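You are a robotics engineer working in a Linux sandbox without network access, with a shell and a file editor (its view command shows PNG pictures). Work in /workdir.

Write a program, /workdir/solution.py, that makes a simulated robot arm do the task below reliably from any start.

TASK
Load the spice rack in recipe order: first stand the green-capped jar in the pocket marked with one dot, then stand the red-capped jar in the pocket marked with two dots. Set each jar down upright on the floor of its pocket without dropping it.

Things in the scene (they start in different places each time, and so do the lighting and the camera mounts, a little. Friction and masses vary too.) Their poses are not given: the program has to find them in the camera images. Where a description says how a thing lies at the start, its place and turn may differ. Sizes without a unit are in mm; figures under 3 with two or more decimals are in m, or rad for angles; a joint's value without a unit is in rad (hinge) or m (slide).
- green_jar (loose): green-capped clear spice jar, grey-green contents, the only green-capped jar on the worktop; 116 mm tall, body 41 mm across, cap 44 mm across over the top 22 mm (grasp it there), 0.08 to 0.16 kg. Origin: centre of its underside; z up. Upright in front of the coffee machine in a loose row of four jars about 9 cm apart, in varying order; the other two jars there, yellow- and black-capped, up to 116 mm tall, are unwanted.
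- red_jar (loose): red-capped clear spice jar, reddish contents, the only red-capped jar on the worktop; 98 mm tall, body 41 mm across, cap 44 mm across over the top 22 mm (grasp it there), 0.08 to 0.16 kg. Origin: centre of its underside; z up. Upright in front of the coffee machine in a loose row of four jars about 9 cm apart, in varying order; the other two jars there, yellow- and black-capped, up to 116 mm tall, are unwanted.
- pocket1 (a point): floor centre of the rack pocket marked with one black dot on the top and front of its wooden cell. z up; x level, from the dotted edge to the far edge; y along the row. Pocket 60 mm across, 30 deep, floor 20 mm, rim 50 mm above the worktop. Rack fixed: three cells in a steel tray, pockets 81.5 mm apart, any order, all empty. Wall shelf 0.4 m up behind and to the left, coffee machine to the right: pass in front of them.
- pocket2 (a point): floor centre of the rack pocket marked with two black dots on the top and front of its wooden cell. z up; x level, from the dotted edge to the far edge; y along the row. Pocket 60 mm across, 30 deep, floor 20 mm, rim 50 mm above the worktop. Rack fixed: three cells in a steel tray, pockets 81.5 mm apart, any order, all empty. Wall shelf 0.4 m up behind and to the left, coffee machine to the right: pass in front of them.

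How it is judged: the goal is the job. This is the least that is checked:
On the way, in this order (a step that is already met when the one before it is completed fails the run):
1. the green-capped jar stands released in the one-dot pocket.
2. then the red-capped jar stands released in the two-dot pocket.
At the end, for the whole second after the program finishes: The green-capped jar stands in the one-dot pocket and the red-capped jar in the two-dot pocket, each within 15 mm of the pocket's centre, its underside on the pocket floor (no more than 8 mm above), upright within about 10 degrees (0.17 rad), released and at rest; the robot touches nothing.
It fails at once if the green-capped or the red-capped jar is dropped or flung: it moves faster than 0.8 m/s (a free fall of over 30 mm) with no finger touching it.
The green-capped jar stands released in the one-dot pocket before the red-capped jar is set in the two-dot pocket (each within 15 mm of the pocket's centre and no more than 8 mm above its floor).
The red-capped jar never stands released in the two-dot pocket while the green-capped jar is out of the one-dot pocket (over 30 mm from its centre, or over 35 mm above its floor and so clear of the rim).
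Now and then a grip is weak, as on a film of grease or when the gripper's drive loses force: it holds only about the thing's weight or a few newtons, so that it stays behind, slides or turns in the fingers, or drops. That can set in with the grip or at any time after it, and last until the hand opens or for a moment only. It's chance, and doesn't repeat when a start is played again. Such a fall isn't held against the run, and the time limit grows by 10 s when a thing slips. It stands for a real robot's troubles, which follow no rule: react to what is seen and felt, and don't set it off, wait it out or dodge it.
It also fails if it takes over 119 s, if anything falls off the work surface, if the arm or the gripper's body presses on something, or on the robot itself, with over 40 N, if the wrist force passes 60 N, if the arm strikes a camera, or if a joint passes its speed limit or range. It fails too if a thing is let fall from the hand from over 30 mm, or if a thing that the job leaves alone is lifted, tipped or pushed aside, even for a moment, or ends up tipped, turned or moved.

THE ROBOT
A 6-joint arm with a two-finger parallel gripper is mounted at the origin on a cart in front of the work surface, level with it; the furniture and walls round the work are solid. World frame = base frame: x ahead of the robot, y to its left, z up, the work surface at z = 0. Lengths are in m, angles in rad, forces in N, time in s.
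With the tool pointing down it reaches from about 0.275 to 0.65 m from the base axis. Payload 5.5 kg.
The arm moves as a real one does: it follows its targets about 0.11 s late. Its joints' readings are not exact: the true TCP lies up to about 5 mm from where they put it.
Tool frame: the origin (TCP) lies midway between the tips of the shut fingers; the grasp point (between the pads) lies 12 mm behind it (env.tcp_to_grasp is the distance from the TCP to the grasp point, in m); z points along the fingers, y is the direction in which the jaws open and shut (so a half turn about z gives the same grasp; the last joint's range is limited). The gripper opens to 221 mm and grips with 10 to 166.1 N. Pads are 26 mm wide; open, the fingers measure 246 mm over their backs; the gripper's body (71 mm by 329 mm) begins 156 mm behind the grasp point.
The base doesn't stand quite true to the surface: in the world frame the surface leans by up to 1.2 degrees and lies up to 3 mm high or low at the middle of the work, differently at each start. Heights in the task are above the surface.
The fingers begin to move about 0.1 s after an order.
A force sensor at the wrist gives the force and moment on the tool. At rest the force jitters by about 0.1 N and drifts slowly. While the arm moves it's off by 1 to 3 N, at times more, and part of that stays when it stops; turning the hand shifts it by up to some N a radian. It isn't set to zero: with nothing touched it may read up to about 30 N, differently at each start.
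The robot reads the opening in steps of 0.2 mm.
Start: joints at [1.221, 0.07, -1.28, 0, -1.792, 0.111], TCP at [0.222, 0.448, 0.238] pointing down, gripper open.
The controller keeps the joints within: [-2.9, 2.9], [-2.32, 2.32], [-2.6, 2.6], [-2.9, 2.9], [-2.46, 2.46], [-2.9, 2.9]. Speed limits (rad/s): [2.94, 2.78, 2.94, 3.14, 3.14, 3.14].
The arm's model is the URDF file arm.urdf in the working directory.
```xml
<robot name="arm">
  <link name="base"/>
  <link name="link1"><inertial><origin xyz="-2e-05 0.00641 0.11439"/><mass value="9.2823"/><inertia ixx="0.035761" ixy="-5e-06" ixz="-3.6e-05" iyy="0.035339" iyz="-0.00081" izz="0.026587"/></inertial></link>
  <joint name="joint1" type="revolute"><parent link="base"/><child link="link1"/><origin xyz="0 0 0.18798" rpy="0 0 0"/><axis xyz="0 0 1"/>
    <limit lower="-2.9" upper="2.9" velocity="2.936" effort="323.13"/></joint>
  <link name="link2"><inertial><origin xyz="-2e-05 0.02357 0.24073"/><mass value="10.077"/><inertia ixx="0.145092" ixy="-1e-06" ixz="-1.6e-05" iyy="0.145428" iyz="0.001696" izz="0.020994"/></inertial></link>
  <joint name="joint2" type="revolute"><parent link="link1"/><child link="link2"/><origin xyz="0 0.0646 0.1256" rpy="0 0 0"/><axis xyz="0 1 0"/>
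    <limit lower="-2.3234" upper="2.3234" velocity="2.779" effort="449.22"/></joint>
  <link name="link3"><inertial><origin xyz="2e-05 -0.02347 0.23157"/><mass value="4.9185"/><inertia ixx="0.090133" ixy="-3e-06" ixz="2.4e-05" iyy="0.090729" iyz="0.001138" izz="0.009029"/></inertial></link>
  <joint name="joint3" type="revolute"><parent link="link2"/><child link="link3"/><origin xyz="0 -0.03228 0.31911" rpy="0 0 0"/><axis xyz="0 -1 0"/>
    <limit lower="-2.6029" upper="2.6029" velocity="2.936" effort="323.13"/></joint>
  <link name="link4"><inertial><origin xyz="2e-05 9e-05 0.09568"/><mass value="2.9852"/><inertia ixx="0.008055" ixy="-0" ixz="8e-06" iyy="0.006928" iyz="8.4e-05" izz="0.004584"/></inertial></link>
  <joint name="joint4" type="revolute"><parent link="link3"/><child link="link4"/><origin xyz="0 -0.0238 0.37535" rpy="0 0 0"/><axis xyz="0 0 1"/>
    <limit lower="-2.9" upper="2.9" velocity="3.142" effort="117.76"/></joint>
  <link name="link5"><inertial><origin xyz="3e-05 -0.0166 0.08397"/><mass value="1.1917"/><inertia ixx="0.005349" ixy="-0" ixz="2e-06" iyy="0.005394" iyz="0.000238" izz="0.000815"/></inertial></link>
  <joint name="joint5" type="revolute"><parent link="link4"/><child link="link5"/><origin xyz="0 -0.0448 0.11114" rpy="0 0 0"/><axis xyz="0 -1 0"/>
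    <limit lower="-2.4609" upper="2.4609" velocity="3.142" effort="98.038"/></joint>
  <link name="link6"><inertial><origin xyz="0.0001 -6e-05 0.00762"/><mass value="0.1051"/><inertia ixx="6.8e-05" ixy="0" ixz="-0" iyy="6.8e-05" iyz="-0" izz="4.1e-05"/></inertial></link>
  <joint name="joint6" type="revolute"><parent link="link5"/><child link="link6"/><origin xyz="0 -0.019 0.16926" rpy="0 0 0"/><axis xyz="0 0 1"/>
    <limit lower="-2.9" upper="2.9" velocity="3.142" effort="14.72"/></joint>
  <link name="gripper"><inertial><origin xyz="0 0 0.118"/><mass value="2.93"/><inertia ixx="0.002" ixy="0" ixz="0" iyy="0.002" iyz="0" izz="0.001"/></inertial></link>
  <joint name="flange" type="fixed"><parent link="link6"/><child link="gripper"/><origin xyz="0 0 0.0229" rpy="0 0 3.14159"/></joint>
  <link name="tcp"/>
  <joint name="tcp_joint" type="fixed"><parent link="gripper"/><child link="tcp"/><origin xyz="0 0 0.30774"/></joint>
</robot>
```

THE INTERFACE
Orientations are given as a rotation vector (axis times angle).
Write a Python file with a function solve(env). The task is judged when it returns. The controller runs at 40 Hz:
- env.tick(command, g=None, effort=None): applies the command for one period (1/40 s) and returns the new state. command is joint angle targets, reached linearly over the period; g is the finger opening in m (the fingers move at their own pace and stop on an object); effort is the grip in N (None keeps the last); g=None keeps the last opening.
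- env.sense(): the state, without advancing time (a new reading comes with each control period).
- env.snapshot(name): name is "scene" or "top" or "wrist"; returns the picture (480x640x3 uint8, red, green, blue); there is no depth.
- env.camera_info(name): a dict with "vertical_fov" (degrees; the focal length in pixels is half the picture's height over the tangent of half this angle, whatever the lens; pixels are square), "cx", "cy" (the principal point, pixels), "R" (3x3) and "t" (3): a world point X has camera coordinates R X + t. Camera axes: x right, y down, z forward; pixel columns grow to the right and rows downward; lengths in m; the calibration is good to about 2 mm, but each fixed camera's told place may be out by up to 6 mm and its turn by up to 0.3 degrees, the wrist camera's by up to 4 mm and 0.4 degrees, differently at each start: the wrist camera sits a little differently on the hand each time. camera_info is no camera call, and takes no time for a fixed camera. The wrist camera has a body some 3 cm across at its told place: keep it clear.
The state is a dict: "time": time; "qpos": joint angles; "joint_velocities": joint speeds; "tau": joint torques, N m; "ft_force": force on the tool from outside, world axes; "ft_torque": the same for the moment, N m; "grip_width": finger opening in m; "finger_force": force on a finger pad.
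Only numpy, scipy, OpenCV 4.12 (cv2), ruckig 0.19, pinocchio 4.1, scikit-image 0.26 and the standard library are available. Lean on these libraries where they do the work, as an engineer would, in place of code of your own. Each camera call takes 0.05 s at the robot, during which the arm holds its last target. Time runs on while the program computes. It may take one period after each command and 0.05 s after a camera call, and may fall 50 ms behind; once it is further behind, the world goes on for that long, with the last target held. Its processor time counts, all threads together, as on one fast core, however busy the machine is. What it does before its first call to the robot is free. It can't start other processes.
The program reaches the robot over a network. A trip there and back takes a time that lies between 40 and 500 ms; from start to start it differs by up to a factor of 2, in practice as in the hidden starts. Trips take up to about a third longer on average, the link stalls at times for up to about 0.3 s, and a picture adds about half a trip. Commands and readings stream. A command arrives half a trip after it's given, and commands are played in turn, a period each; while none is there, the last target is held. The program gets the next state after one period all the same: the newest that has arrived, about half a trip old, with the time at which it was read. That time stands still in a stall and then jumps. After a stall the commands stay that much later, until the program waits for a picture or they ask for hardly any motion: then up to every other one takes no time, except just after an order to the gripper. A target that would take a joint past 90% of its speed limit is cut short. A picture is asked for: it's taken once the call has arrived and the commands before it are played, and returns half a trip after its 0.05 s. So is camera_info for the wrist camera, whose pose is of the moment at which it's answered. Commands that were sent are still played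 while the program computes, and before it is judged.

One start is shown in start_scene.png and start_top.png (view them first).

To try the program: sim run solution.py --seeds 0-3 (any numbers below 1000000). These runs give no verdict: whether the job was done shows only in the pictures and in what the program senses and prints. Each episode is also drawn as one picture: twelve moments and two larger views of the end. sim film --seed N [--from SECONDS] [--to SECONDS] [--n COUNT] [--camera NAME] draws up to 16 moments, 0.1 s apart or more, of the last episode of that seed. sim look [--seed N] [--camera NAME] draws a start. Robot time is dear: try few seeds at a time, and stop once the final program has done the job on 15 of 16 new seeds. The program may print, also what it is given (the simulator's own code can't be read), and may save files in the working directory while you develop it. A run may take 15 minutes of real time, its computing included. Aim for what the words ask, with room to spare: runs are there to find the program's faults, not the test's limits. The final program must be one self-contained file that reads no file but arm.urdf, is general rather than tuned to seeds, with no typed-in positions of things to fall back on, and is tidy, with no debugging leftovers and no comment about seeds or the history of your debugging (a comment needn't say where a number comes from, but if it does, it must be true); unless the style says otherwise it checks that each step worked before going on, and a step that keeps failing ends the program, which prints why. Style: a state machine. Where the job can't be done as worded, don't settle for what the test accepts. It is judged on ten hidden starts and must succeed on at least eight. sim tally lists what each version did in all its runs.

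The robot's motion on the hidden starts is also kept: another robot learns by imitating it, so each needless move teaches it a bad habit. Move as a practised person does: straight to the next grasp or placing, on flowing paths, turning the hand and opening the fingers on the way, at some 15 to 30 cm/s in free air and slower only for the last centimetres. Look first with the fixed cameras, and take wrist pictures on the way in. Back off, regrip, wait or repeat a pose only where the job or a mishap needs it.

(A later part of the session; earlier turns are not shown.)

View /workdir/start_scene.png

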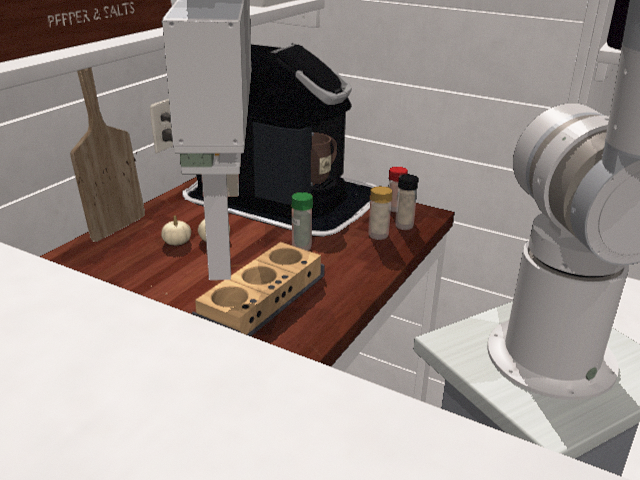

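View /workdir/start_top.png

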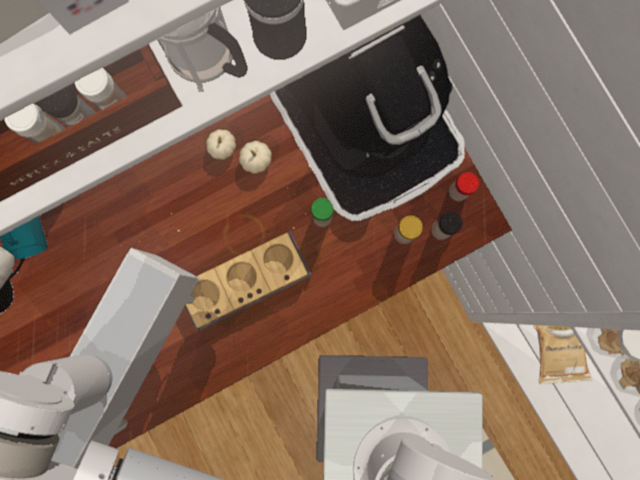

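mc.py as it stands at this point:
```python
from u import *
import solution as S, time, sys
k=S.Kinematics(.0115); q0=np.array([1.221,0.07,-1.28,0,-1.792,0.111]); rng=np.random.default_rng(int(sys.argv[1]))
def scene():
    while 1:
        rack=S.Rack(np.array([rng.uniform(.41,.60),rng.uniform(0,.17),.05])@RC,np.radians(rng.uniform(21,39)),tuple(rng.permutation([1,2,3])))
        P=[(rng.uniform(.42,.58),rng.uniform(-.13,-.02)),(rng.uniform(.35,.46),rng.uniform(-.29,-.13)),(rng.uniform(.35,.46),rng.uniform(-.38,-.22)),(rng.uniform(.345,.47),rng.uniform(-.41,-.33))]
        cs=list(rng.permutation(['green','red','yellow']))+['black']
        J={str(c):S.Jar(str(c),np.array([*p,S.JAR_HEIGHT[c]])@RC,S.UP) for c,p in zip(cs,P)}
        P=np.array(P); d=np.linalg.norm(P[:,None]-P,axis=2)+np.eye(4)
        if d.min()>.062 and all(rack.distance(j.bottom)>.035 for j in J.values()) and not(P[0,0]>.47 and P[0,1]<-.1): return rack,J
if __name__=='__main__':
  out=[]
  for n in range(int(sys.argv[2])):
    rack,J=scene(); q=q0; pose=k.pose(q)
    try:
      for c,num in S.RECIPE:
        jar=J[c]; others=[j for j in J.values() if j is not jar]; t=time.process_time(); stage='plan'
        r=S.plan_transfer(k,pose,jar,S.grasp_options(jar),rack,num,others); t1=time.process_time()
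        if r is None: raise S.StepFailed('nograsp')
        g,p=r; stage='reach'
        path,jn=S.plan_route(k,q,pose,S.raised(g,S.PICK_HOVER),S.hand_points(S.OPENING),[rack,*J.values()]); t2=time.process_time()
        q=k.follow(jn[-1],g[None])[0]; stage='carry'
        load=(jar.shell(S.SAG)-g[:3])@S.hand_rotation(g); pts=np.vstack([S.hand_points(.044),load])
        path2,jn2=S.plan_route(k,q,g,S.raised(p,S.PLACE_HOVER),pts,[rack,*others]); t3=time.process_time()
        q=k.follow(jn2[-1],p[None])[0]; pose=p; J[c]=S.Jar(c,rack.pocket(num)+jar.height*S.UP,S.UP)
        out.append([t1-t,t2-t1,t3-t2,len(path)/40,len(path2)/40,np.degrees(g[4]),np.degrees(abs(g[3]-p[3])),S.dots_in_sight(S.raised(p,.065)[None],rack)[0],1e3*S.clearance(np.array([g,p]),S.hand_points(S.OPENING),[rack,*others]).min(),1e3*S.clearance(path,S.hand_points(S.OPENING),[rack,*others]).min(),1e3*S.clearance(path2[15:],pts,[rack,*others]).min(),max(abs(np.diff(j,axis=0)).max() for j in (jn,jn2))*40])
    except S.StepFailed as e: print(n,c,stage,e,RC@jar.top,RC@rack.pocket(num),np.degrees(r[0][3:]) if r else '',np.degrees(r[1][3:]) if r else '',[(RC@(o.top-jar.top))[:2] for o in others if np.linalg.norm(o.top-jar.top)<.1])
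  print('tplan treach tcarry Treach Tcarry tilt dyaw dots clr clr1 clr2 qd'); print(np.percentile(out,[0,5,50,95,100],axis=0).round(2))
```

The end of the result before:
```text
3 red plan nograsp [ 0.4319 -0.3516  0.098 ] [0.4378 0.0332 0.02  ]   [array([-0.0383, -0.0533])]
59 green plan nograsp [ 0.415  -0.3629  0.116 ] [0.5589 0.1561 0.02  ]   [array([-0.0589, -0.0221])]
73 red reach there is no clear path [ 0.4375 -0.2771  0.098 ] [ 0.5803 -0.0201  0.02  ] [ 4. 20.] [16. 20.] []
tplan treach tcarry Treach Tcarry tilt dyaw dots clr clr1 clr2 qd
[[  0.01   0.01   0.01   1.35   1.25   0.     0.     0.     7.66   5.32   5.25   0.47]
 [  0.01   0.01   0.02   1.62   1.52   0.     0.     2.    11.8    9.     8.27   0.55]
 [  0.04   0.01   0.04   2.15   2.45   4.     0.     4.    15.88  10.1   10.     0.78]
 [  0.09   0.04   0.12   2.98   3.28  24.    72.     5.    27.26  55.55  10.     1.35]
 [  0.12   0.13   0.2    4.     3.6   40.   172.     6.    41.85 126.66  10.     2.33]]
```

```bash
cd /workdir; sed -i "s/^        out.append/        if len(sys.argv)>3 and (S.dots_in_sight(S.raised(p,.065)[None],rack)[0]<2 or abs(g[3]-p[3])>1.2): print(n,c,RC@jar.top*0+RC@g[:3],RC@p[:3],rack.order,np.degrees(g[3:]).round(),np.degrees(p[3:]).round(),S.dots_in_sight(S.raised(p,.065)[None],rack))\n        out.append/" mc.py; OMP_NUM_THREADS=1 python mc.py 0 150 v
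```

```text
3 red plan nograsp [ 0.4319 -0.3516  0.098 ] [0.4378 0.0332 0.02  ]   [array([-0.0383, -0.0533])]
4 green [ 0.3581 -0.3687  0.101 ] [ 0.4362 -0.0138  0.121 ] (np.int64(1), np.int64(2), np.int64(3)) [-40.  16.] [52. 16.] [4]
4 red [ 0.4507 -0.2696  0.083 ] [0.4267 0.0672 0.103 ] (np.int64(1), np.int64(2), np.int64(3)) [-4. 12.] [-100.   12.] [4]
26 red [ 0.3638 -0.3066  0.083 ] [ 0.5651 -0.025   0.103 ] (np.int64(2), np.int64(3), np.int64(1)) [-24.   8.] [4. 8.] [0]
32 green [ 0.4005 -0.3408  0.101 ] [0.4523 0.1544 0.121 ] (np.int64(2), np.int64(1), np.int64(3)) [-24.  24.] [108.  24.] [3]
35 red [ 0.3917 -0.3262  0.083 ] [0.5583 0.0451 0.103 ] (np.int64(2), np.int64(1), np.int64(3)) [-20.  20.] [56. 20.] [4]
36 green [ 0.4202 -0.2992  0.101 ] [0.4785 0.1512 0.121 ] (np.int64(2), np.int64(1), np.int64(3)) [-12.  16.] [84. 16.] [3]
38 red [ 0.3819 -0.302   0.083 ] [0.5796 0.0936 0.103 ] (np.int64(1), np.int64(2), np.int64(3)) [-16.  12.] [56. 12.] [3]
56 red [ 0.3695 -0.2953  0.083 ] [0.5181 0.0557 0.103 ] (np.int64(2), np.int64(3), np.int64(1)) [-24.   4.] [52.  4.] [4]
59 green plan nograsp [ 0.415  -0.3629  0.116 ] [0.5589 0.1561 0.02  ]   [array([-0.0589, -0.0221])]
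63 red [ 0.3736 -0.3051  0.083 ] [ 0.5429 -0.0776  0.103 ] (np.int64(2), np.int64(1), np.int64(3)) [-24.   8.] [-8.  8.] [0]
64 green [ 0.4241 -0.3701  0.101 ] [0.5562 0.1504 0.121 ] (np.int64(2), np.int64(1), np.int64(3)) [-24.  40.] [-24.  40.] [1]
72 green [ 0.4208 -0.2676  0.101 ] [ 0.5715 -0.0217  0.121 ] (np.int64(1), np.int64(3), np.int64(2)) [0. 8.] [8. 8.] [0]
73 red reach there is no clear path [ 0.4375 -0.2771  0.098 ] [ 0.5803 -0.0201  0.02  ] [ 4. 20.] [16. 20.] []
75 green [ 0.3643 -0.3567  0.101 ] [0.4473 0.0816 0.121 ] (np.int64(1), np.int64(3), np.int64(2)) [-20.  32.] [52. 32.] [3]
76 green [ 0.3606 -0.2018  0.101 ] [ 0.6037 -0.039   0.121 ] (np.int64(1), np.int64(2), np.int64(3)) [ 4. 20.] [ 4. 20.] [0]
93 red [ 0.4439 -0.0342  0.083 ] [ 0.5781 -0.0785  0.103 ] (np.int64(2), np.int64(1), np.int64(3)) [ 0. 16.] [ 0. 16.] [0]
97 green [ 0.4394 -0.2868  0.101 ] [ 0.5727 -0.0419  0.121 ] (np.int64(1), np.int64(3), np.int64(2)) [-4. 16.] [-4. 16.] [0]
101 green [ 0.3554 -0.158   0.101 ] [ 0.5716 -0.0089  0.121 ] (np.int64(1), np.int64(2), np.int64(3)) [8. 8.] [8. 8.] [0]
103 red [ 0.4396 -0.3401  0.083 ] [ 0.4998 -0.0087  0.103 ] (np.int64(2), np.int64(1), np.int64(3)) [-16.  32.] [56. 32.] [2]
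105 red [ 0.3796 -0.3223  0.083 ] [0.4331 0.0105 0.103 ] (np.int64(2), np.int64(3), np.int64(1)) [-24.  16.] [72. 16.] [4]
106 red [ 0.5131 -0.0225  0.083 ] [0.5588 0.1521 0.103 ] (np.int64(1), np.int64(2), np.int64(3)) [20.  0.] [192.   0.] [6]
109 red [ 0.3759 -0.3349  0.083 ] [0.5453 0.0796 0.103 ] (np.int64(2), np.int64(1), np.int64(3)) [-28.  16.] [52. 16.] [4]
110 red [ 0.3741 -0.3717  0.083 ] [0.5879 0.0291 0.103 ] (np.int64(2), np.int64(1), np.int64(3)) [-36.  24.] [40. 24.] [3]
113 red [ 0.3578 -0.1918  0.083 ] [ 0.5903 -0.0402  0.103 ] (np.int64(2), np.int64(3), np.int64(1)) [ 4. 16.] [ 4. 16.] [0]
116 red [ 0.4389 -0.3597  0.083 ] [0.5003 0.0202 0.103 ] (np.int64(2), np.int64(1), np.int64(3)) [-20.  36.] [60. 36.] [3]
124 red [ 0.4236 -0.0267  0.083 ] [ 0.5955 -0.0727  0.103 ] (np.int64(2), np.int64(3), np.int64(1)) [ 4. 20.] [ 4. 20.] [0]
131 green [ 0.4499 -0.3125  0.101 ] [0.5515 0.0829 0.121 ] (np.int64(1), np.int64(3), np.int64(2)) [-8. 28.] [72. 28.] [4]
136 green [ 0.3799 -0.3236  0.101 ] [0.5389 0.1628 0.121 ] (np.int64(2), np.int64(1), np.int64(3)) [-24.  16.] [72. 16.] [3]
138 green [ 0.429  -0.3396  0.101 ] [0.519  0.0755 0.121 ] (np.int64(1), np.int64(2), np.int64(3)) [-20.  28.] [52. 28.] [4]
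144 green [ 0.4246 -0.0279  0.101 ] [ 0.5892 -0.0348  0.121 ] (np.int64(1), np.int64(2), np.int64(3)) [ 8. 16.] [ 8. 16.] [0]
144 red [ 0.3543 -0.2738  0.083 ] [0.5808 0.0463 0.103 ] (np.int64(1), np.int64(2), np.int64(3)) [92.  0.] [196.   0.] [6]
tplan treach tcarry Treach Tcarry tilt dyaw dots clr clr1 clr2 qd
[[  0.01   0.01   0.01   1.35   1.25   0.     0.     0.     7.66   5.32   5.25   0.47]
 [  0.01   0.01   0.02   1.62   1.52   0.     0.     2.    11.8    9.     8.27   0.55]
 [  0.04   0.01   0.04   2.15   2.45   4.     0.     4.    15.88  10.1   10.     0.78]
 [  0.09   0.04   0.12   2.98   3.28  24.    72.     5.    27.26  55.55  10.     1.35]
 [  0.11   0.12   0.2    4.     3.6   40.   172.     6.    41.85 126.66  10.     2.33]]
```

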